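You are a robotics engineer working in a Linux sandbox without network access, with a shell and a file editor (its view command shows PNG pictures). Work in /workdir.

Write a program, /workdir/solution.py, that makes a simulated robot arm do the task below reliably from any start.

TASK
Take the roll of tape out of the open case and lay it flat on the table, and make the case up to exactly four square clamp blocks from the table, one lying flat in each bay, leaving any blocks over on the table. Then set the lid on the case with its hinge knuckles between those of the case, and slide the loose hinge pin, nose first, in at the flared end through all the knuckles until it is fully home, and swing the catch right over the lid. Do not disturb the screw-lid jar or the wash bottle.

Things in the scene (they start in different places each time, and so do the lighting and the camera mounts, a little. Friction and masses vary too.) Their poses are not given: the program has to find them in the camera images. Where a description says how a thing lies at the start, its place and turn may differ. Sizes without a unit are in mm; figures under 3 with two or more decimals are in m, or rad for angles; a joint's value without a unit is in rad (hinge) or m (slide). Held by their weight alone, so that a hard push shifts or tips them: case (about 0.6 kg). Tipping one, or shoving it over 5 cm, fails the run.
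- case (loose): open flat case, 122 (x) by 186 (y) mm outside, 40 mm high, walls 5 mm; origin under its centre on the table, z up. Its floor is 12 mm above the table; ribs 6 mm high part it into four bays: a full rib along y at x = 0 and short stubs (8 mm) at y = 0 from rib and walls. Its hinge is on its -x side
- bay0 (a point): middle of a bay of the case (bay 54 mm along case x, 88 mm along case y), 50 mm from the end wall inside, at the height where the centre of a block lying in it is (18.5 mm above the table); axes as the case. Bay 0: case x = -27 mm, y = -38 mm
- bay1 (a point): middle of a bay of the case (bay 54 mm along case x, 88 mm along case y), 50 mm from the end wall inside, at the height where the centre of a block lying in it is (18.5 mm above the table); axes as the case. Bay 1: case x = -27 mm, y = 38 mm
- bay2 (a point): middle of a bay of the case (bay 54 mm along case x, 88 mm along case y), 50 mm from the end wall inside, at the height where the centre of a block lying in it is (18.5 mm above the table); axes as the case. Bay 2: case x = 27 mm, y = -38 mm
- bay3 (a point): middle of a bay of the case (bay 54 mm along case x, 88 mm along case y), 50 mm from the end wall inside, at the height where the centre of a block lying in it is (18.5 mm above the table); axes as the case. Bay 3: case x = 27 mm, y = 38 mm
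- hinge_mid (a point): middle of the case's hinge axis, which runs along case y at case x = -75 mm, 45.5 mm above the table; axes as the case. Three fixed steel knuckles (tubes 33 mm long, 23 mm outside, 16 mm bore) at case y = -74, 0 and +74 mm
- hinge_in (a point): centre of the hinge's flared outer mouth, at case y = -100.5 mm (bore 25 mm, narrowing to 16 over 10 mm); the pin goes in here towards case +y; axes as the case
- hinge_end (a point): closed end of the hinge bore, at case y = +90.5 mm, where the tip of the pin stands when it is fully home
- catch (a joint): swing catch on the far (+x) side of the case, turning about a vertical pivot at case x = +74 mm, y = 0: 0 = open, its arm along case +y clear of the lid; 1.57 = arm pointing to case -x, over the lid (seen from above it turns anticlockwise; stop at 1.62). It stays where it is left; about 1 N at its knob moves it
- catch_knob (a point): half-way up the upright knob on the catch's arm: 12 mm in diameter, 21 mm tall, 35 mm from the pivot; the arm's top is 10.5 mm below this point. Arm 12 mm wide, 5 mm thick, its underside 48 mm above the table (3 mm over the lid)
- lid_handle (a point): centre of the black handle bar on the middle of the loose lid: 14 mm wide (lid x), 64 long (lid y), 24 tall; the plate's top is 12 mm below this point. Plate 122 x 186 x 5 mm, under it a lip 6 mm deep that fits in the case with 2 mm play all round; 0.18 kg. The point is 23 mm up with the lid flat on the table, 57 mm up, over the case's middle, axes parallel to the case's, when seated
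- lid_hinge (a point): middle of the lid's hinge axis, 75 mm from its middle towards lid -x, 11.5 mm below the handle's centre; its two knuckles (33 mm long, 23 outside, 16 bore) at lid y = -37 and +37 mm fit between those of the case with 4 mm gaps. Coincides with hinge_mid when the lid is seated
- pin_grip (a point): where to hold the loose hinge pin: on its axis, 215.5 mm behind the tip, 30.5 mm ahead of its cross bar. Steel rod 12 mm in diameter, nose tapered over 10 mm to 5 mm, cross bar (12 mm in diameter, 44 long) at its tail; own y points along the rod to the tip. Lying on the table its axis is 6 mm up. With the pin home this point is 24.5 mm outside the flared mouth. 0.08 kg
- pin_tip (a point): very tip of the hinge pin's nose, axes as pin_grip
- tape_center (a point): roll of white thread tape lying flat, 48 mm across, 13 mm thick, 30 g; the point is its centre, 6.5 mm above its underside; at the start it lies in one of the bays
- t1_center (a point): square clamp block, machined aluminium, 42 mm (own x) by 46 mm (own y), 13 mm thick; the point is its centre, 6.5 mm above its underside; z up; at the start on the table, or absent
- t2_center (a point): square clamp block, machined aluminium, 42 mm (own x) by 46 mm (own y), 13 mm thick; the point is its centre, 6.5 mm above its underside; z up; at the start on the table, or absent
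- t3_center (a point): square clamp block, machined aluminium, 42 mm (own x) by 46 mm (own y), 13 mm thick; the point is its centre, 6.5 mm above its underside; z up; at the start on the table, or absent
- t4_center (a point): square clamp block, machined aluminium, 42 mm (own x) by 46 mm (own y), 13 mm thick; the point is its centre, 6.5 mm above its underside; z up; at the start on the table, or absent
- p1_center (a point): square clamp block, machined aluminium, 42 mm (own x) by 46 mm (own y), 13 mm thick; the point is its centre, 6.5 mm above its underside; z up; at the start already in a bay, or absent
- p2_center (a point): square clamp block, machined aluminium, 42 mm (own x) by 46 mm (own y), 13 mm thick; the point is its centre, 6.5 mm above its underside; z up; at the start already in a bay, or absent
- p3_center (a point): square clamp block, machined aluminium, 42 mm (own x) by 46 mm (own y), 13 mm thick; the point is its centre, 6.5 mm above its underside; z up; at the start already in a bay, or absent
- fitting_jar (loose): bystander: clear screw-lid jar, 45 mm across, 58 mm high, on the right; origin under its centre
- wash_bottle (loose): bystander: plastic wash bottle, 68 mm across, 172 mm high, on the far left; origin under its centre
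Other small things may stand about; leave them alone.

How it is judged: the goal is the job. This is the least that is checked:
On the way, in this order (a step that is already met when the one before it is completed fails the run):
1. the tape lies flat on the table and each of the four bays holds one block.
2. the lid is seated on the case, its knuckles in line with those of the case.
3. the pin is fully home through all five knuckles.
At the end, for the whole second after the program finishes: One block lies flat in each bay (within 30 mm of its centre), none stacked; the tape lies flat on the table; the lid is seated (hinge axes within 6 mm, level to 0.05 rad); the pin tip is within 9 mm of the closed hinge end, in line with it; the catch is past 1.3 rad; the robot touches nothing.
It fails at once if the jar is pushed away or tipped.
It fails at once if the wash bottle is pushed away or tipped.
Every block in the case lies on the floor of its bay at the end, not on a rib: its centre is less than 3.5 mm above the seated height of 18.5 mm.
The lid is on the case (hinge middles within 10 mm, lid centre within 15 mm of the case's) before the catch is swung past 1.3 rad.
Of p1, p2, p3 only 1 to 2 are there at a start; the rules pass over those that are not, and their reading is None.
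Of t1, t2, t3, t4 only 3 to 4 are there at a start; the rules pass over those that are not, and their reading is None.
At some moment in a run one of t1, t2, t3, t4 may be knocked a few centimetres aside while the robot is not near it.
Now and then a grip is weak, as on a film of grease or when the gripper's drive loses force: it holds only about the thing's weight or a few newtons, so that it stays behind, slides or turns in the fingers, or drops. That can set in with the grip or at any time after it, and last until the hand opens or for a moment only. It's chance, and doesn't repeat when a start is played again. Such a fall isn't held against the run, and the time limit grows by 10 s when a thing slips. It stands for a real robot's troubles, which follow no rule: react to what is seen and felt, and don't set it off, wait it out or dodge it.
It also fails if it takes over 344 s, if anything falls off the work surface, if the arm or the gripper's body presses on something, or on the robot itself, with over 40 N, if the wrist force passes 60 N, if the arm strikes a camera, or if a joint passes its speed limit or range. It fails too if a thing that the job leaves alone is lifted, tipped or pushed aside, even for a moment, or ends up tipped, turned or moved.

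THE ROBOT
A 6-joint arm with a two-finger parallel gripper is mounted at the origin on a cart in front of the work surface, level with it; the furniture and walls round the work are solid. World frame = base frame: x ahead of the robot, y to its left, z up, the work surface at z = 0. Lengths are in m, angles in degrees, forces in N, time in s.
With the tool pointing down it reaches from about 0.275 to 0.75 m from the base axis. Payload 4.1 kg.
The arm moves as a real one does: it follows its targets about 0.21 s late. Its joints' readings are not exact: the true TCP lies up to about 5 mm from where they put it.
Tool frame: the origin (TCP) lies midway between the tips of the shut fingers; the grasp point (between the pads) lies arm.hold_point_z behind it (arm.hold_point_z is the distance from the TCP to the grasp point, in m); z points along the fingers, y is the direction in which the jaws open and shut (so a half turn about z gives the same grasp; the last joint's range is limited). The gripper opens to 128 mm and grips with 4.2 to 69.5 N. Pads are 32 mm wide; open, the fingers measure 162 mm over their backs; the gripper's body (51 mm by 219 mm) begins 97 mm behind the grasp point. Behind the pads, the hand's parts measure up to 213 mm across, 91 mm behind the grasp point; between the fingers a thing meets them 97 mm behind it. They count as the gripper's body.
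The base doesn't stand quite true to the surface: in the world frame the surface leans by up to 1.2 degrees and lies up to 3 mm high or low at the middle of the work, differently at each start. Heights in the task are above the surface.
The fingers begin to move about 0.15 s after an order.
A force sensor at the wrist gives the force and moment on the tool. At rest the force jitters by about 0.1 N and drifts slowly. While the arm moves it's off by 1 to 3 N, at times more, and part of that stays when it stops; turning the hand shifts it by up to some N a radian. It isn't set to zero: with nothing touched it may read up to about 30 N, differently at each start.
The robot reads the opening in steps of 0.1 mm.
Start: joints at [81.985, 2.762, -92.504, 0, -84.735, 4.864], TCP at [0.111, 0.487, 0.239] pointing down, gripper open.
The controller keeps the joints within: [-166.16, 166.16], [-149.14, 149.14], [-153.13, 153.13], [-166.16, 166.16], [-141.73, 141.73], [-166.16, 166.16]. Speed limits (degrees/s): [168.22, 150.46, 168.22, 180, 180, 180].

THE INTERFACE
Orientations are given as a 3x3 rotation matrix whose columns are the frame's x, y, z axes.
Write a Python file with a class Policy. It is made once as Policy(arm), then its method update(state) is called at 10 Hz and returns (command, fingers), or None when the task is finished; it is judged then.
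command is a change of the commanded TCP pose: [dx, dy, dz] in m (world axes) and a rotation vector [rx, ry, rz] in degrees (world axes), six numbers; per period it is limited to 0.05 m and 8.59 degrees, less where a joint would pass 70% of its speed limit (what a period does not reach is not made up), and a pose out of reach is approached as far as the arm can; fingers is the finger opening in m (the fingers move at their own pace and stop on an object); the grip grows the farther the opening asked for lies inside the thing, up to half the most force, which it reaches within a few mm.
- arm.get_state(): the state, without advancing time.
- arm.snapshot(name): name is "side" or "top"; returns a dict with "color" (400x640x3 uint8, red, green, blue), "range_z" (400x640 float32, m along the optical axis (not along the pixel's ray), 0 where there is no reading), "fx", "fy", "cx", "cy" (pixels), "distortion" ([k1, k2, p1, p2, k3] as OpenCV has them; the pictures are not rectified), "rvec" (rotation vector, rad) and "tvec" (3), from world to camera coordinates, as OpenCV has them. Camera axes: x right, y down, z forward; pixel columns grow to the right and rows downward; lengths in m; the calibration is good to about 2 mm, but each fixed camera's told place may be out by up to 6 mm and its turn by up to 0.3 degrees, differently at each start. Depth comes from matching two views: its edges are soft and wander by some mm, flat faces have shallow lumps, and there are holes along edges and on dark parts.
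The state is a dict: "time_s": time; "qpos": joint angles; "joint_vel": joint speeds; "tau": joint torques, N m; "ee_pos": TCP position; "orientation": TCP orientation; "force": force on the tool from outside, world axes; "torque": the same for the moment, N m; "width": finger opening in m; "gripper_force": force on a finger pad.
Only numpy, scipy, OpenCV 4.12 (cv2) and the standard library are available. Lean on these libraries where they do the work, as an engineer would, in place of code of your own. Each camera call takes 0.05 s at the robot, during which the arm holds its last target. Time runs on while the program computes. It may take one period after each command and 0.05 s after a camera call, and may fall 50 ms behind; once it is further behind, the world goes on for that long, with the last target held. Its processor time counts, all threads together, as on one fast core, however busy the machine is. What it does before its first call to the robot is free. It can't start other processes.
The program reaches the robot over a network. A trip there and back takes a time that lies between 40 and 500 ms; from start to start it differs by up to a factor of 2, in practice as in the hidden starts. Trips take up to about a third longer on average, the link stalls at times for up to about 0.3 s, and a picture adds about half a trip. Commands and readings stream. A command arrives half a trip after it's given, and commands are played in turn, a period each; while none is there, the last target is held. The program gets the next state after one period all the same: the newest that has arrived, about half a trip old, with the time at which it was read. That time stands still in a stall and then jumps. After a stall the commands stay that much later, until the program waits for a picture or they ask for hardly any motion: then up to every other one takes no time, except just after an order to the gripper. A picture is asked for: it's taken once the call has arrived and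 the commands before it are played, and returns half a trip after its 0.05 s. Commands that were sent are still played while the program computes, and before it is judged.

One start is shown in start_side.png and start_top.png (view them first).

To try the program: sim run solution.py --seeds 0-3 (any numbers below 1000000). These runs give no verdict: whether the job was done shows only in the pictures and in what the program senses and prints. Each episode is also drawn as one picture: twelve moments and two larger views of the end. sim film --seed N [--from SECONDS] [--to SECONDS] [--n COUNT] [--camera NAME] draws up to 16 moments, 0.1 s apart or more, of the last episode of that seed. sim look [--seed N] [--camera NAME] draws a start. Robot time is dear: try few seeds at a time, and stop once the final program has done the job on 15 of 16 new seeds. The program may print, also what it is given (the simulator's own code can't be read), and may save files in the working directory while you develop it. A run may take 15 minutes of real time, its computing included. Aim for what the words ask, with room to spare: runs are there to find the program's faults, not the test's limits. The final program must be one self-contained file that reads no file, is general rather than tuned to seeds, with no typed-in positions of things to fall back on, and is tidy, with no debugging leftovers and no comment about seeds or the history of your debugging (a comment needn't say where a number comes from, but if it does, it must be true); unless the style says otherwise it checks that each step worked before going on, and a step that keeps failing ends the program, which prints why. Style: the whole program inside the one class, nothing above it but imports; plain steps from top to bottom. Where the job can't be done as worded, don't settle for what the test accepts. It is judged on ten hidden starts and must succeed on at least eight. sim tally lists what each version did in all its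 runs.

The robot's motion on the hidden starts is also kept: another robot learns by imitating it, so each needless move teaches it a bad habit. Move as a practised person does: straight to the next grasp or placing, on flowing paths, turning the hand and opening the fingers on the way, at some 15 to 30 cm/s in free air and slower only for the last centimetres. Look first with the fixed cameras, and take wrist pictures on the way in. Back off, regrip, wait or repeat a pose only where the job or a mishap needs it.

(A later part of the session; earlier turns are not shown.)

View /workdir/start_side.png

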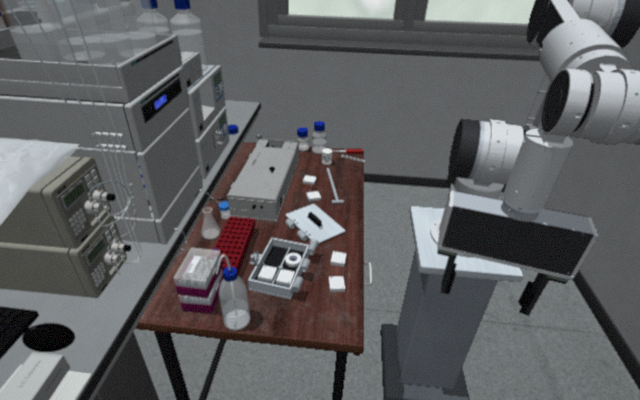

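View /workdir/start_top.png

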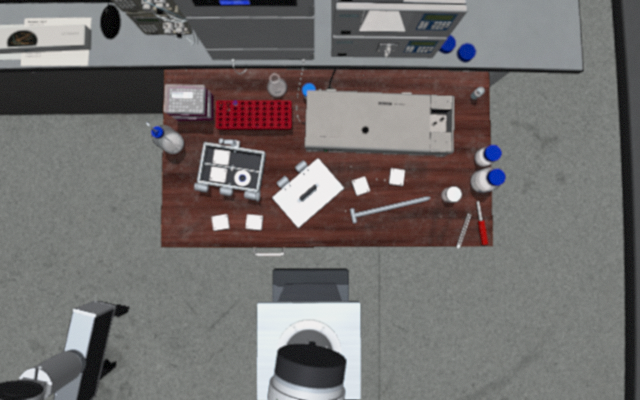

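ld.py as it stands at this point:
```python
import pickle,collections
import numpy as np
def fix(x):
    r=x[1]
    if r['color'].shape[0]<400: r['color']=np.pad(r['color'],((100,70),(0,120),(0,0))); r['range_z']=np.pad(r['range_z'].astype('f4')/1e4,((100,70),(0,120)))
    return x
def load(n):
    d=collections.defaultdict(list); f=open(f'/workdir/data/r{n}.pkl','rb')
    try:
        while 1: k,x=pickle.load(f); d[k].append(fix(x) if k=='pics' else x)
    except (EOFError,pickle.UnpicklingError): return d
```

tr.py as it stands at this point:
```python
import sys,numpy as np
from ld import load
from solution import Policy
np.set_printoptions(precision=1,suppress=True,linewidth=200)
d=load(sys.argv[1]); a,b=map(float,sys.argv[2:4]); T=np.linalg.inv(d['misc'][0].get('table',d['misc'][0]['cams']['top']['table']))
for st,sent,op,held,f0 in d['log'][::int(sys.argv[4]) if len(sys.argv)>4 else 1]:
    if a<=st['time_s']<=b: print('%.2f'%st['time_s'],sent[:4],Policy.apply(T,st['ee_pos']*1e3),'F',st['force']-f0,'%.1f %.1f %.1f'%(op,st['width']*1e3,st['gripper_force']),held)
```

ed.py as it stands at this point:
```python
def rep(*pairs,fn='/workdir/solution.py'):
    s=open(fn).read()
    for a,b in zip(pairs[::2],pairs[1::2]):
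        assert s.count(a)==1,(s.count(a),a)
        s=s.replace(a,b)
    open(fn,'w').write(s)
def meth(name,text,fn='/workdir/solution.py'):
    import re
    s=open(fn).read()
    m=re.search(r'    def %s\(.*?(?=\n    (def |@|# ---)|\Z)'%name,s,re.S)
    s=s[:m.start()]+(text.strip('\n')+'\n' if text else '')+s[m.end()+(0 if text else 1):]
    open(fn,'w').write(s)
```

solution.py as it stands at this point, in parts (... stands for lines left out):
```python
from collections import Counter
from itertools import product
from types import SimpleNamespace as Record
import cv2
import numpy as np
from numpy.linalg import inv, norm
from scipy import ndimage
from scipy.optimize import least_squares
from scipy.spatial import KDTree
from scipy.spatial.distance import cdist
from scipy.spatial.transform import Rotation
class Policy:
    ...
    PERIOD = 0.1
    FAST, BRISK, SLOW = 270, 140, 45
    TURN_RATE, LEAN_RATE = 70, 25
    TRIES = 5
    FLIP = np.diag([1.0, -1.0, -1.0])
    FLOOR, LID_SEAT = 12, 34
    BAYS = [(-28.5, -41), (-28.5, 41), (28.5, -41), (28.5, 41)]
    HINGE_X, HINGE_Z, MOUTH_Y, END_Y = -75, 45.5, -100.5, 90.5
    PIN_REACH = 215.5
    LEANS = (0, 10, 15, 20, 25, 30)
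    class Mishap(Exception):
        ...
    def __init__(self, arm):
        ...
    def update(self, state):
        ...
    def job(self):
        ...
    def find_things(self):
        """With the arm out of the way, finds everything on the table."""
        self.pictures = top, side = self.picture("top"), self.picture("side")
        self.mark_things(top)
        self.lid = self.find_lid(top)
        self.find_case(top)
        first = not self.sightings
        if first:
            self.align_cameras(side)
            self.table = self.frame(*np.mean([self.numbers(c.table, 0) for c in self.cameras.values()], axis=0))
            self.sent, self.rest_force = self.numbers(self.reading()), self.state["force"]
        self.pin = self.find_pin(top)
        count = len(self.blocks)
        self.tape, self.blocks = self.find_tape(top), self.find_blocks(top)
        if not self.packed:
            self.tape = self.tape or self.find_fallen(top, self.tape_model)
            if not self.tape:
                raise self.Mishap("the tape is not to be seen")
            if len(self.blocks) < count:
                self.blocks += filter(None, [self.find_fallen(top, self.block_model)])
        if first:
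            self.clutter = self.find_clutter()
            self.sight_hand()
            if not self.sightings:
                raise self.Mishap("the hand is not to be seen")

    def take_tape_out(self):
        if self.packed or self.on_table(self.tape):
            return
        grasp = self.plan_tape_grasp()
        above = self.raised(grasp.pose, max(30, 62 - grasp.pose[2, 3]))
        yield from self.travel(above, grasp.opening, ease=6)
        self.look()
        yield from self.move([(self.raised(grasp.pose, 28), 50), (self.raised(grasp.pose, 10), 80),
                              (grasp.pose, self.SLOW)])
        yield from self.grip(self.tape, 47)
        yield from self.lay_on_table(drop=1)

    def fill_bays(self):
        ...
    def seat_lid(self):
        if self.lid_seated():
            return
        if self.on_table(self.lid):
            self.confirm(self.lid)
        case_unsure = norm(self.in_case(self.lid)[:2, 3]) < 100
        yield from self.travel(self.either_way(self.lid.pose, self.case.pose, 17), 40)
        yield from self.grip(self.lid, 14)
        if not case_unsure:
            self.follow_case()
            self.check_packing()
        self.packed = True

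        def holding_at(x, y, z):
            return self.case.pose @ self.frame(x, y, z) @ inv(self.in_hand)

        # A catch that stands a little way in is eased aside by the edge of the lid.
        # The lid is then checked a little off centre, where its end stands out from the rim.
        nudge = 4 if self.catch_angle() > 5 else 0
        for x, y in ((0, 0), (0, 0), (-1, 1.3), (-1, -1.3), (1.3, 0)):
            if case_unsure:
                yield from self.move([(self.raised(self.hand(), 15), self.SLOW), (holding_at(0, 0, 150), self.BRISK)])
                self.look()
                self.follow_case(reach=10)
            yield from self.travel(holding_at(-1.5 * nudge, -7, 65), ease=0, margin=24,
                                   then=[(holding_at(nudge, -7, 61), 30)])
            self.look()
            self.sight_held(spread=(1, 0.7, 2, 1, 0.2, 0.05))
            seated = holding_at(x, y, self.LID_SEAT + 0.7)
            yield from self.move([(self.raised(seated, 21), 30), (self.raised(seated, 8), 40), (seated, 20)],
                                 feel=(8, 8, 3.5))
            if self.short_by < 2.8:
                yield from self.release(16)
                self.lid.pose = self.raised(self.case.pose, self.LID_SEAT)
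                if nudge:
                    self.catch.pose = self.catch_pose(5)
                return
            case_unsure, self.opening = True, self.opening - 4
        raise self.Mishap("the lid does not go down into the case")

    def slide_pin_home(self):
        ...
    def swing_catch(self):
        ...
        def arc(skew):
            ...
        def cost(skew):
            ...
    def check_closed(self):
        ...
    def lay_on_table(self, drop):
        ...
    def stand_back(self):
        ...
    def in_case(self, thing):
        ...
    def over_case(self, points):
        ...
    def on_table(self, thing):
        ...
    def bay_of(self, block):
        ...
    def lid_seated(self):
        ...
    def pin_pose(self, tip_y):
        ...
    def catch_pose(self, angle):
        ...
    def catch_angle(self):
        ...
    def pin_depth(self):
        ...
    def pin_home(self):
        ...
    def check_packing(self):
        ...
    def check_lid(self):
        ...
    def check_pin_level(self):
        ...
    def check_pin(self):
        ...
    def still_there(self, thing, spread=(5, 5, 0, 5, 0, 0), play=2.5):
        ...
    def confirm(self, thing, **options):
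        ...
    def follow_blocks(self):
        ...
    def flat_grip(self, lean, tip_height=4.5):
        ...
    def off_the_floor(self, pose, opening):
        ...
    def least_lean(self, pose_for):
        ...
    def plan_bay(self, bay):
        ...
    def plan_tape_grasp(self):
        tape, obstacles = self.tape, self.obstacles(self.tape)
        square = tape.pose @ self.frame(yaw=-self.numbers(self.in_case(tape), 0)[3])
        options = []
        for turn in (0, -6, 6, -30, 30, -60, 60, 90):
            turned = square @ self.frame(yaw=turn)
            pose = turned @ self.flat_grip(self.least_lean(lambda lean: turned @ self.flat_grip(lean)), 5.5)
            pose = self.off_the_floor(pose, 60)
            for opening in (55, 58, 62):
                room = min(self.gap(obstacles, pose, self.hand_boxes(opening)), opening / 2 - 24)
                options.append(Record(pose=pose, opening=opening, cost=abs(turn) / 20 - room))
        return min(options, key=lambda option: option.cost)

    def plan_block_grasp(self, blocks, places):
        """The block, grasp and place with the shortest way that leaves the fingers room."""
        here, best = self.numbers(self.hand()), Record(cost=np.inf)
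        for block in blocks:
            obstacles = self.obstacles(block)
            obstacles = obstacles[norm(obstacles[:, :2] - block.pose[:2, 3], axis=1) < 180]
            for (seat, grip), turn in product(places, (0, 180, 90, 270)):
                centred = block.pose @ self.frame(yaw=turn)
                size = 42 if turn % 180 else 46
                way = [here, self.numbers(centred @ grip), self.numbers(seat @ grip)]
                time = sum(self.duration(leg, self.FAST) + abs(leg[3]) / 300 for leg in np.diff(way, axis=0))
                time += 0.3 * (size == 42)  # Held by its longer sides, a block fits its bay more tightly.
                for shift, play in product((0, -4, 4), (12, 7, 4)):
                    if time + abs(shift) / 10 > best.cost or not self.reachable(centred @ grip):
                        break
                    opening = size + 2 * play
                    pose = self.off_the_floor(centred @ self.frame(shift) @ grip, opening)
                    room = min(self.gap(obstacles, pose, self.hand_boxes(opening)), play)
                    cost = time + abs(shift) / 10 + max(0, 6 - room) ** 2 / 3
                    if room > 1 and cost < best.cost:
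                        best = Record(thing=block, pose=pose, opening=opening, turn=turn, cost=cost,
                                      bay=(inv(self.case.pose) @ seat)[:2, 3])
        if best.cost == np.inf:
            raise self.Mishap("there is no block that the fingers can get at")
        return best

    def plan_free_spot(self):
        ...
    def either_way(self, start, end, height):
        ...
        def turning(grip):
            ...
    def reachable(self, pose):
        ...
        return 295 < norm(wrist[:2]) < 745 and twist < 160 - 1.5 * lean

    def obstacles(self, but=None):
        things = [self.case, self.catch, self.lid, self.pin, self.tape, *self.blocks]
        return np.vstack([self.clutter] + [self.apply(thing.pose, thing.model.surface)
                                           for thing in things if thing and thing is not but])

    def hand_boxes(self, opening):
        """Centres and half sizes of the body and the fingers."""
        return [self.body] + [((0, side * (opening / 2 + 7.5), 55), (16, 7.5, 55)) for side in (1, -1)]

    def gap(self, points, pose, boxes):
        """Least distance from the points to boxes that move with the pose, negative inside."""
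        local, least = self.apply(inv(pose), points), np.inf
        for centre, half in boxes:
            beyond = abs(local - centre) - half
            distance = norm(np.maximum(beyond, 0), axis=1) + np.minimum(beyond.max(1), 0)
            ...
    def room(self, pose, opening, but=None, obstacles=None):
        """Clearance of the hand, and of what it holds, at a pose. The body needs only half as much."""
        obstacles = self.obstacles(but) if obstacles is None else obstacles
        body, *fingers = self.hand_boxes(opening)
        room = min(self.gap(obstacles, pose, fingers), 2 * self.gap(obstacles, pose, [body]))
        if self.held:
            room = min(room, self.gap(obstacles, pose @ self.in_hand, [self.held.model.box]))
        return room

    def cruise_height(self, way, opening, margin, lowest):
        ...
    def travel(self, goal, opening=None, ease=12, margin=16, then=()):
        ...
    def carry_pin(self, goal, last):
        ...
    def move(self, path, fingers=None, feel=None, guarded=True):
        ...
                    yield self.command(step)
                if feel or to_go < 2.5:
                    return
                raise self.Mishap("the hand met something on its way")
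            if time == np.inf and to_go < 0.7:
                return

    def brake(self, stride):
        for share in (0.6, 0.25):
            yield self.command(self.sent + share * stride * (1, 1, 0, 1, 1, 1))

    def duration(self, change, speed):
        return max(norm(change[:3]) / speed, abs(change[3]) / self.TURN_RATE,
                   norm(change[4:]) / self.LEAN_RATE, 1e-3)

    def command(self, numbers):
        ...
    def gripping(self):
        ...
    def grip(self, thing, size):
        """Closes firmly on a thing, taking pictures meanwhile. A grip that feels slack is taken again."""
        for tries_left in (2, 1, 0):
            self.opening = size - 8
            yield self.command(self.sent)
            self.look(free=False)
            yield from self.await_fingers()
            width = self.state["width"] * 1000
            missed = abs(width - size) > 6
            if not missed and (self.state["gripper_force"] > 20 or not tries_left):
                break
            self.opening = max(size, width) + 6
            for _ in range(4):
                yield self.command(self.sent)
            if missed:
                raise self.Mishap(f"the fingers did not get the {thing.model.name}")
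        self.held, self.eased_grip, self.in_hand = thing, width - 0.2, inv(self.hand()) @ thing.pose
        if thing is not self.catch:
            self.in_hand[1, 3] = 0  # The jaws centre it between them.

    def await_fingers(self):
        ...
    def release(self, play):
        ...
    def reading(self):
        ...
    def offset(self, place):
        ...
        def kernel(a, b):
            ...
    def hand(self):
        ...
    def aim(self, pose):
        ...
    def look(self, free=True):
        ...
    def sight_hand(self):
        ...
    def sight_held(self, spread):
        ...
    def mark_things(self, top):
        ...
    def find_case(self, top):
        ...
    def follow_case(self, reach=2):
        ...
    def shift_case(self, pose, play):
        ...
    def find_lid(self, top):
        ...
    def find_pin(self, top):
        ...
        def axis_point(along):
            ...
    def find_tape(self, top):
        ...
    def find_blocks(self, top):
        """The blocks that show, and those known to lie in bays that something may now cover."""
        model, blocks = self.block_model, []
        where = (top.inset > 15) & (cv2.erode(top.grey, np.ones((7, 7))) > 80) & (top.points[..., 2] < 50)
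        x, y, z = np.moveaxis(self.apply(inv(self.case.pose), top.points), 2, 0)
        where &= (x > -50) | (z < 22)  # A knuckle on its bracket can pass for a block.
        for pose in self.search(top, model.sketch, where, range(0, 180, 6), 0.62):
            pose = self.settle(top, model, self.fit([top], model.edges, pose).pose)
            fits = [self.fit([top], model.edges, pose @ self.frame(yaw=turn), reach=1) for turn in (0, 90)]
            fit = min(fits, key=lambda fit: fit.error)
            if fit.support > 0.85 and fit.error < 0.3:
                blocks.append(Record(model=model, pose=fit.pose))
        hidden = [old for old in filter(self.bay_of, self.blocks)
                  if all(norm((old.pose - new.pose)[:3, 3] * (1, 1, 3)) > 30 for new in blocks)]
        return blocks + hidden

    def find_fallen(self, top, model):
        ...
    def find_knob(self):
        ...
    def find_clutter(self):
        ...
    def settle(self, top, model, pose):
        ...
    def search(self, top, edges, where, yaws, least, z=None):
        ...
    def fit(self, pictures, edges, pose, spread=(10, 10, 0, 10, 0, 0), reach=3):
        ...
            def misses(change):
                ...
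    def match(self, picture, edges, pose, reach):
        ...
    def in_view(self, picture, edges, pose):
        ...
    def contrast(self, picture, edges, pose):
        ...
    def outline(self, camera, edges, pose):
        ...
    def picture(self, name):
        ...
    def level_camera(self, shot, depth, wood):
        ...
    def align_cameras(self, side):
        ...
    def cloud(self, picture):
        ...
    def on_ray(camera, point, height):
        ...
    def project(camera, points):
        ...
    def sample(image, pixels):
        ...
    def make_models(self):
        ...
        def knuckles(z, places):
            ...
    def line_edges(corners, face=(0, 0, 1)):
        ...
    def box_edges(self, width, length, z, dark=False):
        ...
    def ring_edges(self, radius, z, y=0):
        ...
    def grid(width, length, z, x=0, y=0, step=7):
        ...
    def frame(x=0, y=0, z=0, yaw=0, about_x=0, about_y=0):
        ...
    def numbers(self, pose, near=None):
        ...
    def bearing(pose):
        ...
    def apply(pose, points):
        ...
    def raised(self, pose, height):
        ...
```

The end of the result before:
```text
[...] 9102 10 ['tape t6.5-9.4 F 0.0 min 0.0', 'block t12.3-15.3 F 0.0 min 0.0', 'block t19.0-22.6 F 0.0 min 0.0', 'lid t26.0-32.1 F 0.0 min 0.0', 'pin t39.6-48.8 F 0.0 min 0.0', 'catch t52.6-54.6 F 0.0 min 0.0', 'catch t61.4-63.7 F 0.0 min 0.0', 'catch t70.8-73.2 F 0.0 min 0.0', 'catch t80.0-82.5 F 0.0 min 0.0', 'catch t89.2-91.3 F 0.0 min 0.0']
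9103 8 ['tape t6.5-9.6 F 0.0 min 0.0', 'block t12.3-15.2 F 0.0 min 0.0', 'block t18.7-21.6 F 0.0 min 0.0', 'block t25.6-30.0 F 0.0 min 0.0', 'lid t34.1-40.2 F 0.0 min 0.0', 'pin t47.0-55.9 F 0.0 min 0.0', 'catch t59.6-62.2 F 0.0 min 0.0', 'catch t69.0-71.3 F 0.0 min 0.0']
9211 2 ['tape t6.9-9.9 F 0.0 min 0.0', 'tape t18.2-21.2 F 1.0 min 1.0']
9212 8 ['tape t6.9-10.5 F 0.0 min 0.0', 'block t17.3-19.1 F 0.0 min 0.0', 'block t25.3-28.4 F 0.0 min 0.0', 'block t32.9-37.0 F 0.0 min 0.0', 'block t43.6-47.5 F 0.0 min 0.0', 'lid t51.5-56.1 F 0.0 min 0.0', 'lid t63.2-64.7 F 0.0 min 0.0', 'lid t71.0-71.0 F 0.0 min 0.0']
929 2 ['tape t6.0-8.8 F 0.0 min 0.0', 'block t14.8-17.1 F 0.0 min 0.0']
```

```bash
cd /workdir && cat > weak.py <<'P'
from ld import load
import glob,re,sys,numpy as np
for n in sys.argv[1:]:
    d=load(n)
    seg=[];cur=None
    for st,sent,op,held,f0 in d['log']:
        if held:
            if cur is None: cur=[held,[]]; seg.append(cur)
            cur[1].append((st['time_s'],op,st['width']*1e3,st['gripper_force']))
        else: cur=None
    out=[]
    for h,a in seg:
        a=np.array(a)[1:]
        if not len(a): continue
        m=a[:,1]==a[0,1]
        if a[m,3].min()<25: out.append('%s t%.1f-%.1f F %.1f min %.1f'%(h,a[0,0],a[-1,0],a[0,3],a[m,3].min()))
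    print(n,len(seg),out)
P
python3 weak.py 0 1 2 3 4 5 6 7 8 9003 12
```

```text
0 10 ['block t14.7-16.9 F 34.6 min 7.1']
1 11 []
2 10 ['tape t7.3-9.4 F 34.9 min 2.4']
3 8 []
4 11 []
5 7 []
6 7 ['block t26.5-29.2 F 34.7 min 6.8']
7 6 []
8 7 []
9003 12 []
12 8 ['block t33.9-37.0 F 20.1 min 0.0', 'lid t52.5-56.1 F 34.8 min 0.0']
```

```bash
cd /workdir && python3 tr.py 0 14.5 17.5; echo; python3 tr.py 2 7 10; echo; python3 tr.py 6 26 30; python3 tr.py 12 32.5 37.5; grep -n "INJECT\|MISHAP" data/r12.txt
```

```text
14.72 [377.5 190.9  -3.1 -48.7] [377.5 191.   -4.9] F [-0.5  0.1  2. ] 36.0 41.8 34.6 block
14.83 [377.5 190.9   1.8 -48.7] [377.5 191.   -4.9] F [-0.5  0.1  2.1] 36.0 41.8 34.7 block
14.92 [377.5 190.9  10.9 -48.7] [377.5 191.   -4.9] F [-0.3  0.1  2.2] 36.0 41.8 34.7 block
15.03 [377.5 190.9  23.2 -48.7] [377.5 191.   -4.9] F [-0.4  0.   1.9] 36.0 41.8 34.6 block
15.11 [377.6 190.9  37.  -48.7] [377.5 190.9  -4.9] F [-0.4 -0.2  0.5] 36.0 41.8 34.6 block
15.23 [378.4 190.3  50.5 -48.5] [377.2 190.7  -4.4] F [ 0.1 -0.4 -0.3] 36.0 41.8 34.6 block
15.33 [382.7 187.1  61.7 -47.1] [376.1 190.1  -2.1] F [-0.6 -0.3 -1.2] 36.0 41.8 34.6 block
15.43 [392.8 179.4  69.2 -43.8] [375.9 190.    4. ] F [-0.  -0.8 -1.1] 36.0 41.8 34.6 block
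15.53 [409.  167.1  72.7 -38.5] [376.8 190.7  14.1] F [-0.4 -0.7 -0.8] 36.0 41.8 34.6 block
15.63 [429.2 151.7  73.6 -31.9] [377.7 191.4  26.6] F [ 0.3 -0.5 -0.5] 36.0 41.8 34.6 block
15.73 [450.4 135.5  73.6 -25.1] [378.5 191.4  39.8] F [ 0.5 -0.4  0.2] 36.0 41.8 34.6 block
15.83 [469.7 120.8  72.2 -18.8] [380.9 190.2  52.4] F [-0.5  0.2  0.3] 36.0 41.8 34.6 block
15.93 [484.3 109.7  67.8 -14. ] [387.  186.1  62.9] F [-0.8  0.3 -0.2] 36.0 42.0 7.1 block
16.02 [492.6 103.4  59.2 -11.3] [397.2 179.   70. ] F [-0.5 -0.6  0.5] 41.5 41.7 34.8 block
16.12 [495.5 101.1  47.3 -10.4] [413.1 167.3  74.5] F [-0.2  0.1 -0.1] 41.5 41.7 34.7 block
16.23 [495.9 100.8  34.8 -10.2] [431.9 152.7  75.9] F [ 0.5 -0.5 -0.2] 41.5 41.7 34.7 block
16.33 [495.9 100.8  24.2 -10.2] [453.2 136.   75.2] F [ 0.8 -0.4  0.2] 41.5 41.7 34.7 block
16.40 [495.9 100.8  16.6 -10.2] [465.3 126.4  73.7] F [-0.6 -1.3  0.6] 41.5 41.7 34.7 block
16.52 [495.9 100.8  11.9 -10.2] [483.4 112.4  67.7] F [ 0.7 -0.2  0.6] 41.5 41.8 19.1 block
16.61 [495.9 100.8   9.4 -10.2] [490.9 106.5  60.7] F [ 0.9 -0.7  0.1] 41.5 41.8 15.4 block
16.73 [495.9 100.8   8.3 -10.2] [495.4 102.4  48. ] F [ 0.6  0.3 -0.1] 41.5 41.8 15.3 block
16.81 [495.9 100.8   8.  -10.2] [496.2 101.5  38.2] F [0.6 0.  0.3] 41.5 41.8 15.3 block
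16.93 [495.9 100.8   8.  -10.2] [495.1 101.   24.9] F [ 0.3 -0.7 -1. ] 41.5 41.8 15.3 block
17.03 [495.9 100.8   8.  -10.2] [494.9 100.8  17.4] F [-0.2  0.   0.4] 45.8 41.8 15.3 
17.13 [495.8 100.8   8.1 -10.2] [495.4 100.8  13. ] F [-0.1 -0.3 -0.5] 45.8 41.8 15.3 

7.26 [528.2 251.7  11.1  -8.4] [528.5 251.7   9.8] F [-1.2 -0.3  6.1] 39.0 46.0 34.9 tape
7.35 [528.2 251.7  16.1  -8.4] [528.5 251.7   9.8] F [-1.2 -0.2  6.1] 39.0 46.0 34.9 tape
7.46 [528.2 251.7  25.1  -8.4] [528.5 251.7   9.8] F [-1.2 -0.1  6.2] 39.0 46.0 34.9 tape
7.55 [528.1 251.7  37.5  -8.4] [528.5 251.7   9.8] F [-1.2 -0.2  6.2] 39.0 46.0 34.9 tape
7.66 [526.5 250.9  50.3  -8.4] [528.3 251.6   9.7] F [ 0.2 -0.1 -0.8] 39.0 47.0 2.7 tape
7.75 [520.4 247.7  60.7  -8.4] [527.  250.9  10.8] F [-0.4 -0.2 -1.6] 39.0 46.9 2.4 tape
7.86 [507.3 241.1  67.1  -8.4] [526.5 250.7  16.6] F [-1.4 -0.7 -1.4] 39.0 45.4 34.7 tape
7.96 [487.7 231.1  69.7  -8.4] [527.2 251.3  27. ] F [-1.1 -0.2 -0.9] 39.0 45.4 34.7 tape
8.06 [464.5 219.3  70.2  -8.4] [527.7 251.9  39.9] F [-0.5  0.4  0.1] 39.0 45.4 34.7 tape
8.16 [440.9 207.4  69.9  -8.4] [526.  251.1  52.2] F [ 0.  -0.2 -0. ] 39.0 45.4 34.7 tape
8.26 [420.  196.8  68.   -8.4] [519.9 247.9  61. ] F [ 0.4  0.4 -0.8] 39.0 45.4 34.7 tape
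8.36 [405.1 189.2  62.7  -8.4] [507.  241.   66.1] F [ 0.1  0.3 -0.6] 45.7 45.4 34.7 tape
8.45 [397.2 185.2  53.2  -8.4] [489.5 231.9  68.8] F [ 0.9 -0.9 -1. ] 45.7 45.4 34.7 tape
8.56 [394.7 183.9  40.7  -8.4] [465.5 219.7  70.5] F [-0.2 -0.1 -1.4] 45.7 45.4 34.7 tape
8.66 [394.5 183.8  27.7  -8.4] [443.  208.3  70.8] F [-0.4  0.1 -1.3] 45.7 45.4 34.7 tape
8.76 [394.5 183.8  16.6  -8.4] [423.6 198.5  69.3] F [-1.  -0.5 -0.9] 45.7 45.6 22.1 tape
8.86 [394.5 183.8   8.3  -8.4] [409.6 191.5  64.6] F [-1.7 -0.9 -0.3] 45.7 46.0 16.6 tape
8.95 [394.4 183.8   3.   -8.4] [402.  187.6  56.9] F [-1.9 -0.4 -0.7] 45.7 46.1 16.2 tape
9.05 [394.4 183.8   0.   -8.4] [398.2 185.7  45.2] F [-0.8 -0.7  0. ] 45.7 46.1 16.2 tape
9.15 [394.4 183.8  -1.4  -8.4] [396.5 184.6  31.2] F [ 0.2 -0.8 -1.3] 45.7 46.1 16.2 tape
9.26 [394.4 183.8  -1.8  -8.4] [394.5 183.5  17. ] F [-0.3 -0.1 -2. ] 45.7 46.1 16.2 tape
9.36 [394.4 183.8  -1.8  -8.4] [393.4 182.9   8. ] F [-0.4  0.1 -0.7] 45.7 46.1 16.2 tape
9.46 [394.4 183.8  -1.8  -8.4] [393.7 183.2   3.3] F [-0.3 -0.4 -0.6] 58.1 46.1 16.2 
9.56 [394.6 183.9  -1.6  -8.4] [394.6 183.8   1.3] F [-0.2 -0.   2.4] 58.1 46.1 16.2 

26.50 [ 519.5 -131.    -0.8  -68.5] [ 519.7 -131.    -2.3] F [-0.6 -0.5  6. ] 36.0 45.6 34.7 block
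26.61 [ 519.6 -131.     4.1  -68.5] [ 519.7 -131.    -2.3] F [-0.6 -0.5  6.1] 36.0 45.6 34.7 block
26.70 [ 519.6 -131.    13.2  -68.5] [ 519.7 -131.    -2.3] F [-0.5 -0.5  6.1] 36.0 45.6 34.7 block
26.80 [ 519.6 -130.9   25.5  -68.5] [ 519.7 -131.    -2.3] F [-0.4 -0.6  6. ] 36.0 45.6 34.7 block
26.91 [ 520.  -129.    38.3  -68.1] [ 519.7 -131.    -2.3] F [-0.6 -0.4  6.1] 36.0 45.6 34.7 block
27.01 [ 521.2 -122.    48.6  -66.8] [ 519.2 -130.9   -2.1] F [ 0.5 -1.2 -1.5] 36.0 45.6 34.7 block
27.10 [ 523.8 -107.2   54.9  -63.9] [ 517.8 -130.7   -0.1] F [-0.  -0.8 -2. ] 36.0 45.6 34.7 block
27.21 [527.6 -85.4  57.4 -59.7] [ 517.8 -130.7    7.1] F [-0.7 -1.7 -1.8] 36.0 45.6 34.8 block
27.29 [532.1 -59.7  57.8 -54.7] [ 518.7 -130.8   16.2] F [ 0.2 -1.9 -1.1] 36.0 46.0 7.3 block
27.40 [536.7 -33.2  57.8 -49.6] [ 520.2 -130.4   30.2] F [-0.1 -1.5 -1.4] 36.0 46.0 6.8 block
27.50 [541.4  -6.6  57.8 -44.4] [ 522.  -126.2   42.2] F [ 0.1 -1.8 -1.2] 36.0 46.0 6.8 block
27.61 [546.   20.   57.8 -39.3] [ 524.2 -114.9   51.3] F [ 1.  -2.2 -0.5] 36.0 46.0 6.8 block
27.70 [550.7  46.6  57.8 -34.1] [526.5 -99.3  55.2] F [-0.1 -1.2 -1.5] 36.0 46.0 6.8 block
27.81 [555.3  73.2  57.7 -29. ] [529.9 -76.3  57. ] F [ 0.6 -1.7 -1.1] 36.0 46.0 6.8 block
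27.90 [560.   99.8  57.7 -23.9] [533.7 -53.8  58. ] F [ 0.3 -2.2 -1.2] 36.0 46.0 6.8 block
28.00 [564.6 126.4  57.7 -18.7] [538.3 -27.7  58.6] F [ 0.7 -2.5 -1. ] 36.0 46.0 6.8 block
28.10 [569.2 152.8  57.6 -13.6] [542.9  -1.2  58.7] F [ 0.5  0.9 -0.7] 36.0 46.0 6.8 block
28.21 [573.5 177.   56.3  -8.9] [547.8  27.5  58.6] F [ 1.6 -1.2 -0.8] 36.0 46.0 6.8 block
28.30 [576.7 195.5  52.   -5.3] [551.9  51.9  58.6] F [ 1.3 -1.3  0.1] 36.0 46.0 6.8 block
28.41 [578.5 206.2  43.9  -3.3] [556.9  80.7  58.5] F [ 0.7 -1.2 -0.4] 45.4 46.0 6.8 block
28.51 [579.2 210.2  33.6  -2.5] [561.5 107.3  58.5] F [ 0.3 -0.7 -0.3] 45.4 46.0 6.8 block
28.60 [579.3 210.8  23.9  -2.4] [565.7 131.5  58.5] F [ 0.3 -1.5 -1.5] 45.4 46.0 6.8 block
28.71 [579.3 210.8  17.   -2.4] [570.7 159.1  57.8] F [ 0.3  0.1 -2.3] 45.4 46.0 6.8 block
28.80 [579.3 210.7  12.9  -2.4] [574.6 179.6  55.5] F [ 0.8 -0.  -1.4] 45.4 46.0 6.8 block
28.89 [579.3 210.7  10.7  -2.4] [576.9 195.   50.7] F [ 0.5  0.2 -0.7] 45.4 45.7 23.8 block
29.00 [579.3 210.7   9.8  -2.4] [578.4 205.4  41.3] F [ 0.1  0.5 -1.1] 45.4 45.9 17.5 block
29.11 [579.3 210.7   9.6  -2.4] [578.3 208.4  30.3] F [ 0.5 -0.4 -1.6] 45.4 45.9 17.5 block
29.20 [579.3 210.7   9.6  -2.4] [578.2 208.8  22.7] F [ 0.5 -0.4 -1.9] 45.4 45.9 17.5 block
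29.30 [579.3 210.7   9.6  -2.4] [578.4 209.1  16.9] F [ 0.  -0.4 -1.7] 49.9 45.9 17.5 
29.40 [579.2 210.8   9.8  -2.4] [578.9 209.6  13.6] F [-0.1 -0.1 -1.4] 49.9 45.9 17.5 
32.58 [ 510.8 -240.     6.     6.2] [ 510.5 -239.7   30.5] F [ 0.  -0.6 -0.3] 66.0 66.0 0.0 
32.58 [ 510.8 -240.     6.     6.2] [ 510.4 -239.8   29.6] F [ 0.2 -0.1  0.1] 66.0 66.0 0.0 
32.78 [ 510.8 -240.     6.     6.2] [ 510.2 -239.    13.2] F [ 0.2 -0.4 -0.1] 36.0 66.0 0.0 
32.88 [ 510.8 -240.     6.1    6.2] [ 510.4 -239.     9.4] F [ 0.4 -0.2 -0.7] 36.0 66.0 0.0 block
33.88 [ 510.8 -240.     7.8    6.2] [ 510.9 -240.2    6. ] F [ 0.7 -0.3  1.3] 36.0 41.7 20.1 block
33.98 [ 510.8 -240.    12.7    6.2] [ 510.9 -240.2    6. ] F [ 0.5 -0.2  1.4] 36.0 41.7 20.2 block
34.09 [ 510.8 -240.    21.8    6.2] [ 510.9 -240.2    6. ] F [ 0.7 -0.3  1.5] 36.0 41.7 20.1 block
34.19 [ 510.7 -240.    34.1    6.2] [ 510.9 -240.2    6. ] F [ 0.6 -0.4  1.5] 36.0 41.7 20.1 block
34.27 [ 510.7 -240.    48.     6.2] [ 510.9 -240.2    6. ] F [ 0.7 -0.4  1.2] 36.0 41.7 20.1 block
34.39 [ 510.7 -239.9   61.9    6.2] [ 510.  -239.4    6.6] F [ 0.4 -0.5 -1. ] 36.0 41.7 20.1 block
34.48 [ 511.  -238.5   75.2    6.1] [ 509.1 -239.1    9.8] F [ 0.4 -0.5 -1.2] 36.0 41.7 20.1 block
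34.59 [ 512.  -232.4   85.9    6. ] [ 509.3 -239.4   18.8] F [ 0.1 -0.2 -1.2] 36.0 41.7 20.1 block
34.68 [ 514.3 -218.8   92.7    5.6] [ 510.2 -240.2   30.1] F [ 0.4  0.1 -0.5] 36.0 41.7 20.1 block
34.78 [ 517.8 -197.7   95.5    5.1] [ 511.3 -240.9   44. ] F [ 1.3 -0.9 -0.6] 36.0 41.7 20.1 block
34.88 [ 522.1 -172.3   96.     4.5] [ 511.7 -240.7   57.3] F [ 0.1 -0.9 -0.9] 36.0 41.7 20.1 block
34.99 [ 526.6 -145.7   95.9    3.9] [ 512.  -239.1   70.9] F [ 0.  -0.5 -0.1] 36.0 41.7 20.1 block
35.09 [ 531.  -119.1   95.7    3.3] [ 513.1 -234.    81.7] F [ 0.  -2.  -0.5] 36.0 41.7 20.1 block
35.18 [535.5 -92.5  95.6   2.6] [ 515.5 -224.5   89.6] F [-0.1 -1.  -0.7] 36.0 41.7 20.1 block
35.27 [540.  -65.9  95.4   2. ] [ 518.  -208.8   94.3] F [-0.7 -2.1 -0.9] 36.0 41.7 20.1 block
35.39 [544.5 -39.2  95.3   1.4] [ 521.8 -182.2   96.5] F [ 0.1 -1.1 -0.5] 36.0 41.7 20.1 block
35.48 [549.  -12.6  95.1   0.7] [ 525.3 -158.7   96.8] F [ 0.9  0.1 -0.5] 36.0 41.7 20.1 block
35.58 [553.5  14.   95.    0.1] [ 529.1 -134.4   96.8] F [ 0.3  0.3 -1.1] 36.0 41.7 20.1 block
35.69 [557.9  40.6  94.8  -0.5] [ 534.2 -103.4   96.8] F [ 0.  -0.4 -0.2] 36.0 41.7 20.1 block
35.78 [562.4  67.3  94.7  -1.2] [538.3 -79.1  96.7] F [-0.3 -0.7 -0.1] 36.0 41.7 20.1 block
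35.88 [566.9  93.9  94.6  -1.8] [542.8 -52.5  96.6] F [ 0.7  0.2 -1.5] 36.0 41.7 20.1 block
35.99 [571.4 120.5  94.4  -2.5] [547.7 -23.7  96.9] F [ 0.1  0.3 -1.2] 36.0 41.7 20.1 block
36.09 [575.9 147.1  94.3  -3.1] [551.6   2.9  96.4] F [ 0.2 -1.4 -0.8] 36.0 41.7 20.1 block
36.19 [580.4 173.8  94.1  -3.7] [556.   29.5  96.1] F [0.7 0.  0.7] 36.0 41.9 1.8 block
36.29 [584.8 200.4  94.   -4.4] [561.1  56.3  96.3] F [ 0.9 -0.7 -0.6] 36.0 45.2 0.0 block
36.39 [589.3 227.   93.8  -5. ] [565.6  82.9  96.2] F [-0.5 -1.1 -0.3] 36.0 45.6 0.0 block
36.47 [593.8 253.5  93.6  -5.6] [569.  102.9  96.1] F [-0.2  0.9  0.5] 36.0 45.6 0.0 block
36.58 [598.  278.4  92.6  -6.2] [574.1 134.   95.9] F [ 1.4 -0.9 -0.6] 36.0 45.6 0.0 block
36.67 [601.3 298.2  88.8  -6.7] [578.2 158.4  95.8] F [ 0.6 -0.1 -0.5] 36.0 45.6 0.0 block
36.78 [603.3 310.3  81.1  -7. ] [583.1 187.3  95.7] F [0.9 1.2 1.1] 41.5 45.6 0.0 block
36.88 [604.2 315.2  69.7  -7.1] [587.5 213.9  95.5] F [ 0.4 -0.5 -0.4] 41.5 45.6 0.0 block
36.98 [604.3 316.1  56.3  -7.1] [592.  240.4  95.3] F [-0.2  0.7 -0.1] 41.5 45.6 0.0 block
37.09 [604.4 316.7  56.3  -7.1] [596.9 267.9  94.4] F [0.4 1.1 0.1] 41.5 37.6 0.0 
37.19 [604.4 316.9  56.3  -7.1] [600.8 289.5  91.3] F [1.  1.1 0.6] 41.5 36.5 0.0 
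37.29 [604.4 316.9  56.5  -7.1] [603.2 304.6  84.7] F [0.5 0.6 0.4] 41.5 40.8 0.0 
37.38 [604.4 316.9  58.1  -7.1] [604.2 311.7  76.4] F [0.7 0.1 0.5] 41.5 41.3 0.0 
37.49 [604.4 316.9  63.1  -7.1] [603.3 313.8  62.6] F [ 0.5 -0.  -1.1] 41.5 41.4 0.0 
16:8.9 INJECT drop 1.22
17:9.9 MISHAP the hand met something on its way
40:18.5 MISHAP the hand met something on its way
41:19.1 INJECT drop 1.09
77:35.8 INJECT drop 2.07
78:37.3 MISHAP the block slipped out of the fingers
111:54.9 INJECT drop 2.57
112:56.4 MISHAP the lid slipped out of the fingers
128:64.0 MISHAP the tape is not where it was left
```

```bash
cd /workdir && python3 - <<'P'
from ed import *
meth('hand_boxes','''
    def hand_boxes(self, opening):
        """Centres and half sizes of the body, and of the fingers with the space between them."""
        return [self.body, ((0, 0, 55), (16, opening / 2 + 15, 55))]
''')
rep('''        body, *fingers = self.hand_boxes(opening)
        room = min(self.gap(obstacles, pose, fingers), 2''','''        body, fingers = self.hand_boxes(opening)
        room = min(self.gap(obstacles, pose, [fingers]), 2''',
'''            yield self.command(self.sent + share * stride * (1, 1, 0, 1, 1, 1))''',
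'''            yield self.command(self.sent + share * np.r_[stride[:2], 25, stride[3:]])''',
'''    def brake(self, stride):
''','''    def brake(self, stride):
        """Comes to a stop, rising so as not to come down on what has fallen."""
''',
'fit.error < 0.3','fit.error < 0.45',
'''        if not case_unsure:
            self.follow_case()
            self.check_packing()
        self.packed = True
''','''        if not case_unsure:
            self.follow_case()
        if not self.packed:
            self.check_packing()
            self.packed = True
''',
'''        count = len(self.blocks)
        self.tape, self.blocks = self.find_tape(top), self.find_blocks(top)
        if not self.packed:
''','''        count, tape = len(self.blocks), self.tape
        self.tape, self.blocks = self.find_tape(top), self.find_blocks(top)
        if self.packed:
            self.tape = self.tape or tape
        else:
''',
'''                options.append(Record(pose=pose, opening=opening, cost=abs(turn) / 20 - room))
''','''                if room > -1:
                    options.append(Record(pose=pose, opening=opening, cost=abs(turn) / 20 - room))
        if not options:
            raise self.Mishap("the fingers cannot get at the tape")
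''','missed = abs(width - size) > 6','missed = abs(width - size) > 4.5','self.grip(self.tape, 47)','self.grip(self.tape, 46)')
P
cat t7.py; OMP_NUM_THREADS=1 python3 t7.py | tail -60
```

View /workdir/start_top.png

```text
import pickle,time,numpy as np,cv2
np.set_printoptions(precision=1,suppress=True,linewidth=200)
from solution import Policy
from ld import load
st=load(3)['log'][0][0]
class A:
    def __init__(s,d,k): s.d=d; s.k=k
    def snapshot(s,n): return s.d[n][s.k]
for i in range(12):
    d=pickle.load(open(f'data/s{i}.pkl','rb'))
    for k in range(4):
        p=Policy(A(d,k)); p.state=st; t=time.process_time(); p.find_things(); t=time.process_time()-t
        bl=sorted(p.blocks,key=lambda b:b.pose[1,3])
        g=p.plan_tape_grasp()
        print(i,k,'%.2f'%t,'catch',round(p.numbers(p.in_case(p.catch),45)[3]),'z',np.array([x.pose[2,3] for x in [p.lid,p.tape]+bl]),'yaw',np.array([p.numbers(b.pose)[3]%180 for b in bl]),'leans',[round(p.numbers(p.plan_bay(b)[1])[5]) for b in p.BAYS],'tape',g.opening,round(g.cost,1),p.sightings[0][1],p.numbers(p.pin.pose))
0 0 1.55 catch 10 z [ 0. 12.  0. 12. 12.  0.  0.] yaw [140.9 168.5 169.1  41.3  31.6] leans [0, 0, 0, 0] tape 62 -6.5 [ 8.4 -2.2  4.4] [ 546.2 -407.6    6.     0.1    0.     0. ]
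0 1 1.25 catch 9 z [ 0. 12.  0. 12. 12.  0.  0.] yaw [140.9 168.5 169.   41.3  31.6] leans [0, 0, 0, 0] tape 62 -6.5 [ 8.4 -2.   4.4] [ 546.2 -407.6    6.     0.1    0.     0. ]
0 2 1.36 catch 9 z [ 0. 12.  0. 12. 12.  0.  0.] yaw [141.  168.5 169.   41.3  31.6] leans [0, 0, 0, 0] tape 62 -6.5 [ 8.6 -2.3  4.3] [ 546.2 -407.5    6.     0.1    0.     0. ]
0 3 1.22 catch 10 z [ 0. 12.  0. 12. 12.  0.  0.] yaw [141.  168.4 169.   41.3  31.6] leans [0, 0, 0, 0] tape 62 -6.5 [ 8.5 -2.6  4.8] [ 546.2 -407.6    6.     0.1    0.     0. ]
1 0 1.24 catch 13 z [ 0. 12.  0.  0.  0. 12.  0.] yaw [ 4.2 26.1 29.   9.8 31.8] leans [0, 0, 0, 0] tape 58 -5.0 [0.1 4.4 3.8] [ 493.7 -184.4    6.  -182.5    0.     0. ]
1 1 1.16 catch 13 z [ 0. 12.  0.  0.  0. 12.  0.] yaw [ 4.3 26.1 29.   9.9 31.8] leans [0, 0, 0, 0] tape 58 -5.0 [0.1 4.4 3.8] [ 493.7 -184.4    6.  -182.5    0.     0. ]
1 2 1.31 catch 13 z [ 0. 12.  0.  0.  0. 12.  0.] yaw [ 4.2 26.  29.   9.9 31.9] leans [0, 0, 0, 0] tape 58 -5.0 [0.  4.3 3.8] [ 493.7 -184.3    6.  -182.5    0.     0. ]
1 3 1.43 catch 13 z [ 0. 12.  0.  0.  0. 12.  0.] yaw [ 4.2 26.1 28.9 10.  31.9] leans [0, 0, 0, 0] tape 58 -5.0 [-0.1  4.5  3.3] [ 493.7 -184.4    6.  -182.5    0.     0. ]
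2 0 1.42 catch 11 z [ 0. 12.  0.  0. 12.  0. 12.  0.] yaw [  8.5 166.5 170.6 169.6 170.5 120.7] leans [0, 0, 0, -25] tape 62 -5.6 [ 6.2 -1.3  2.7] [ 374.7 -399.7    6.   -11.9    0.     0. ]
2 1 1.48 catch 11 z [ 0. 12.  0.  0. 12.  0. 12.  0.] yaw [  8.4 166.4 170.6 169.6 170.5 120.6] leans [0, 0, 0, -25] tape 62 -5.6 [ 6.3 -1.5  2.5] [ 374.8 -399.6    6.   -11.9    0.     0. ]
2 2 1.42 catch 11 z [ 0. 12.  0.  0. 12.  0. 12.  0.] yaw [  8.4 166.5 170.6 169.6 170.5 120.7] leans [0, 0, 0, -25] tape 62 -5.5 [ 6.3 -1.5  2.6] [ 374.8 -399.6    6.   -11.9    0.     0. ]
2 3 1.52 catch 11 z [ 0. 12.  0.  0. 12.  0. 12.  0.] yaw [  8.5 166.5 170.7 169.7 170.5 120.6] leans [0, 0, 0, -25] tape 62 -5.6 [ 6.2 -1.6  2.6] [ 374.8 -399.7    6.   -11.9    0.     0. ]
3 0 1.44 catch 11 z [ 0. 12.  0.  0.  0. 12.  0.] yaw [177.2  16.1  15.4   1.2 171.2] leans [0, 0, 0, 0] tape 62 -6.1 [ 3.1 -7.4  7.4] [ 445.9 -353.6    6.     4.7    0.     0. ]
3 1 1.64 catch 11 z [ 0. 12.  0.  0.  0. 12.  0.] yaw [177.2  16.1  15.4   1.1 171.3] leans [0, 0, 0, 0] tape 62 -6.1 [ 3.1 -7.2  7.7] [ 445.9 -353.7    6.     4.7    0.     0. ]
3 2 1.65 catch 11 z [ 0. 12.  0.  0.  0. 12.  0.] yaw [177.2  16.   15.4   1.1 171.3] leans [0, 0, 0, 0] tape 62 -6.1 [ 3.1 -7.1  7.2] [ 445.9 -353.7    6.     4.7    0.     0. ]
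3 3 1.54 catch 11 z [ 0. 12.  0.  0.  0. 12.  0.] yaw [177.3  16.   15.4   1.2 171.2] leans [0, 0, 0, 0] tape 62 -6.0 [ 3.1 -7.4  7.5] [ 445.9 -353.7    6.     4.7    0.     0. ]
4 0 1.70 catch 3 z [ 0. 12.  0.  0.  0. 12. 12.] yaw [142.5 122.9  45.  170.9 171.7] leans [0, 0, 0, 0] tape 58 -3.5 [0.3 0.1 0.9] [ 362.  -275.6    6.   -14.6    0.     0. ]
4 1 1.53 catch 3 z [ 0. 12.  0.  0.  0. 12. 12.] yaw [142.5 122.8  45.  170.8 171.7] leans [0, 0, 0, 0] tape 58 -3.6 [ 0.4 -0.2  1. ] [ 362.1 -275.6    6.   -14.6    0.     0. ]
4 2 1.36 catch 3 z [ 0. 12.  0.  0.  0. 12. 12.] yaw [142.6 122.9  45.  170.8 171.9] leans [0, 0, 0, 0] tape 58 -3.5 [ 0.5 -0.2  1. ] [ 362.1 -275.6    6.   -14.6    0.     0. ]
4 3 1.50 catch 3 z [ 0. 12.  0.  0.  0. 12. 12.] yaw [142.6 122.8  44.9 170.9 171.8] leans [0, 0, 0, 0] tape 58 -3.5 [ 0.3 -0.3  0.7] [ 362.1 -275.6    6.   -14.6    0.     0. ]
5 0 1.53 catch 9 z [ 0. 12.  0.  0.  0.  0. 12.] yaw [137.7  67.5  96.4 115.1 173.7] leans [0, 0, 0, 0] tape 58 -5.0 [ 3.5 -1.7  2.2] [ 422.  -174.6    6.  -164.5    0.     0. ]
5 1 1.53 catch 9 z [ 0. 12.  0.  0.  0.  0. 12.] yaw [137.8  67.5  96.4 115.2 173.6] leans [0, 0, 0, 0] tape 58 -5.0 [ 3.6 -1.7  2.3] [ 422.  -174.6    6.  -164.5    0.     0. ]
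5 2 1.52 catch 9 z [ 0. 12.  0.  0.  0.  0. 12.] yaw [137.7  67.4  96.3 115.1 173.6] leans [0, 0, 0, 0] tape 58 -5.0 [ 3.4 -1.6  2.1] [ 422.  -174.6    6.  -164.5    0.     0. ]
5 3 1.39 catch 9 z [ 0. 12.  0.  0.  0.  0. 12.] yaw [137.6  67.5  96.4 115.1 173.8] leans [0, 0, 0, 0] tape 58 -5.0 [ 3.4 -1.3  2.1] [ 422.  -174.6    6.  -164.5    0.     0. ]
6 0 1.50 catch 10 z [ 0. 12.  0.  0.  0. 12.] yaw [ 49.7 111.3  87.4 177.5] leans [0, 0, 0, 0] tape 58 -5.0 [ 0.6 -6.2  6.2] [ 425.7 -341.7    6.    -2.2    0.     0. ]
6 1 1.57 catch 10 z [ 0. 12.  0.  0.  0. 12.] yaw [ 49.8 111.3  87.5 177.4] leans [0, 0, 0, -10] tape 58 -5.0 [ 0.5 -6.2  5.9] [ 425.7 -341.7    6.    -2.2    0.     0. ]
6 2 1.37 catch 10 z [ 0. 12.  0.  0.  0. 12.] yaw [ 49.8 111.4  87.4 177.5] leans [0, 0, 0, 0] tape 58 -5.0 [ 0.5 -6.   5.8] [ 425.7 -341.7    6.    -2.2    0.     0. ]
6 3 1.38 catch 10 z [ 0. 12.  0.  0.  0. 12.] yaw [ 49.7 111.3  87.5 177.5] leans [0, 0, 0, -10] tape 58 -5.0 [ 0.3 -5.8  5.6] [ 425.7 -341.7    6.    -2.2    0.     0. ]
7 0 1.49 catch 2 z [ 0. 12.  0.  0.  0. 12.  0. 12.] yaw [ 16.2 164.5   1.5 176.  166.7 175.1] leans [0, 0, 0, -20] tape 58 -5.0 [ 2.6 -2.5  3.2] [ 427.1 -342.7    6.    -7.     0.     0. ]
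7 1 1.45 catch 2 z [ 0. 12.  0.  0.  0. 12.  0. 12.] yaw [ 16.2 164.5   1.6 175.8 166.6 175.1] leans [0, 0, 0, -20] tape 58 -5.0 [ 2.5 -2.3  2.9] [ 427.1 -342.8    6.    -7.     0.     0. ]
7 2 1.52 catch 2 z [ 0. 12.  0.  0.  0. 12.  0. 12.] yaw [ 16.2 164.5   1.6 175.9 166.8 175.1] leans [0, 0, 0, -20] tape 58 -5.0 [ 2.6 -2.4  3. ] [ 427.1 -342.7    6.    -7.     0.     0. ]
7 3 1.53 catch 2 z [ 0. 12.  0.  0.  0. 12.  0. 12.] yaw [ 16.3 164.5   1.7 175.8 166.7 175.2] leans [0, 0, 0, -20] tape 58 -5.0 [ 2.6 -2.5  3. ] [ 427.1 -342.7    6.    -7.     0.     0. ]
8 0 1.43 catch 3 z [ 0. 12.  0.  0.  0. 12.  0.] yaw [ 11.  114.1 107.2   4.8  97.6] leans [0, 0, 0, 0] tape 58 -5.0 [ 2.5 -1.8  5.9] [ 420.7 -347.4    6.    -8.     0.     0. ]
8 1 1.54 catch 4 z [ 0. 12.  0.  0.  0. 12.  0.] yaw [ 11.2 114.1 107.2   4.9  97.6] leans [0, 0, 0, 0] tape 58 -5.0 [ 2.4 -2.   5.3] [ 420.7 -347.4    6.    -8.     0.     0. ]
8 2 1.57 catch 4 z [ 0. 12.  0.  0.  0. 12.  0.] yaw [ 11.1 114.1 107.1   4.9  97.6] leans [0, 0, 0, 0] tape 58 -5.0 [ 2.4 -1.7  5.5] [ 420.7 -347.3    6.    -8.     0.     0. ]
8 3 1.45 catch 4 z [ 0. 12.  0.  0.  0. 12.  0.] yaw [ 11.1 114.2 107.2   4.9  97.5] leans [0, 0, 0, 0] tape 58 -5.0 [ 2.5 -2.2  5.9] [ 420.7 -347.4    6.    -8.     0.     0. ]
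9 0 1.39 catch 11 z [ 0. 12.  0.  0.  0. 12.] yaw [ 81.9 101.8  12.3   3.8] leans [0, 0, 0, 0] tape 58 -5.0 [11.6  0.3  0.3] [ 517.1 -386.2    6.    41.9    0.     0. ]
9 1 1.66 catch 11 z [ 0. 12.  0.  0.  0. 12.] yaw [ 82.  101.7  12.3   3.8] leans [0, 0, 0, 0] tape 58 -5.0 [11.7  0.1  0.4] [ 517.1 -386.2    6.    41.9    0.     0. ]
9 2 1.39 catch 11 z [ 0. 12.  0.  0.  0. 12.] yaw [ 82.  101.8  12.4   3.9] leans [0, 0, 0, 0] tape 58 -5.0 [11.7 -0.1  0.5] [ 517.1 -386.2    6.    41.9    0.     0. ]
9 3 1.32 catch 11 z [ 0. 12.  0.  0.  0. 12.] yaw [ 81.9 101.7  12.3   3.8] leans [0, 0, 0, 0] tape 58 -5.0 [11.7 -0.1  0.3] [ 517.1 -386.1    6.    41.9    0.     0. ]
10 0 1.52 catch 13 z [ 0. 12.  0.  0. 12.  0.] yaw [ 67.  106.8 174.3 114.7] leans [0, 0, 0, 0] tape 55 -3.5 [ 1.4 -1.9  5.7] [ 411.7 -331.2    6.    -7.3    0.     0. ]
10 1 1.50 catch 13 z [ 0. 12.  0.  0. 12.  0.] yaw [ 67.  106.8 174.1 114.6] leans [0, 0, 0, 0] tape 55 -3.5 [ 1.5 -1.8  6.1] [ 411.7 -331.3    6.    -7.3    0.     0. ]
10 2 1.59 catch 13 z [ 0. 12.  0.  0. 12.  0.] yaw [ 67.  106.8 174.1 114.6] leans [0, 0, 0, 0] tape 55 -3.5 [ 1.8 -2.2  6. ] [ 411.7 -331.2    6.    -7.2    0.     0. ]
10 3 1.64 catch 13 z [ 0. 12.  0.  0. 12.  0.] yaw [ 67.  106.9 174.3 114.6] leans [0, 0, 0, 0] tape 55 -3.5 [ 1.3 -1.5  5.4] [ 411.7 -331.3    6.    -7.3    0.     0. ]
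11 0 1.67 catch 7 z [ 0. 12.  0.  0. 12. 12.  0.] yaw [164.1 167.4 171.2 170.8 158.3] leans [0, 0, 0, 0] tape 58 -5.0 [-6.7 -3.   4.2] [ 428.1 -360.5    6.    -6.4    0.     0. ]
11 1 1.53 catch 7 z [ 0. 12.  0.  0. 12. 12.  0.] yaw [164.1 167.4 171.3 171.  158.4] leans [0, 0, 0, 0] tape 58 -5.0 [-6.6 -3.3  4.3] [ 428.1 -360.5    6.    -6.4    0.     0. ]
11 2 1.68 catch 7 z [ 0. 12.  0.  0. 12. 12.  0.] yaw [164.1 167.4 171.4 170.8 158.2] leans [0, 0, 0, 0] tape 58 -5.0 [-6.6 -3.3  4.5] [ 428.1 -360.5    6.    -6.4    0.     0. ]
11 3 1.79 catch 7 z [ 0. 12.  0.  0. 12. 12.  0.] yaw [164.2 167.3 171.4 170.6 158.3] leans [0, 0, 0, 0] tape 58 -5.0 [-6.5 -3.2  4.3] [ 428.1 -360.6    6.    -6.4    0.     0. ]
```

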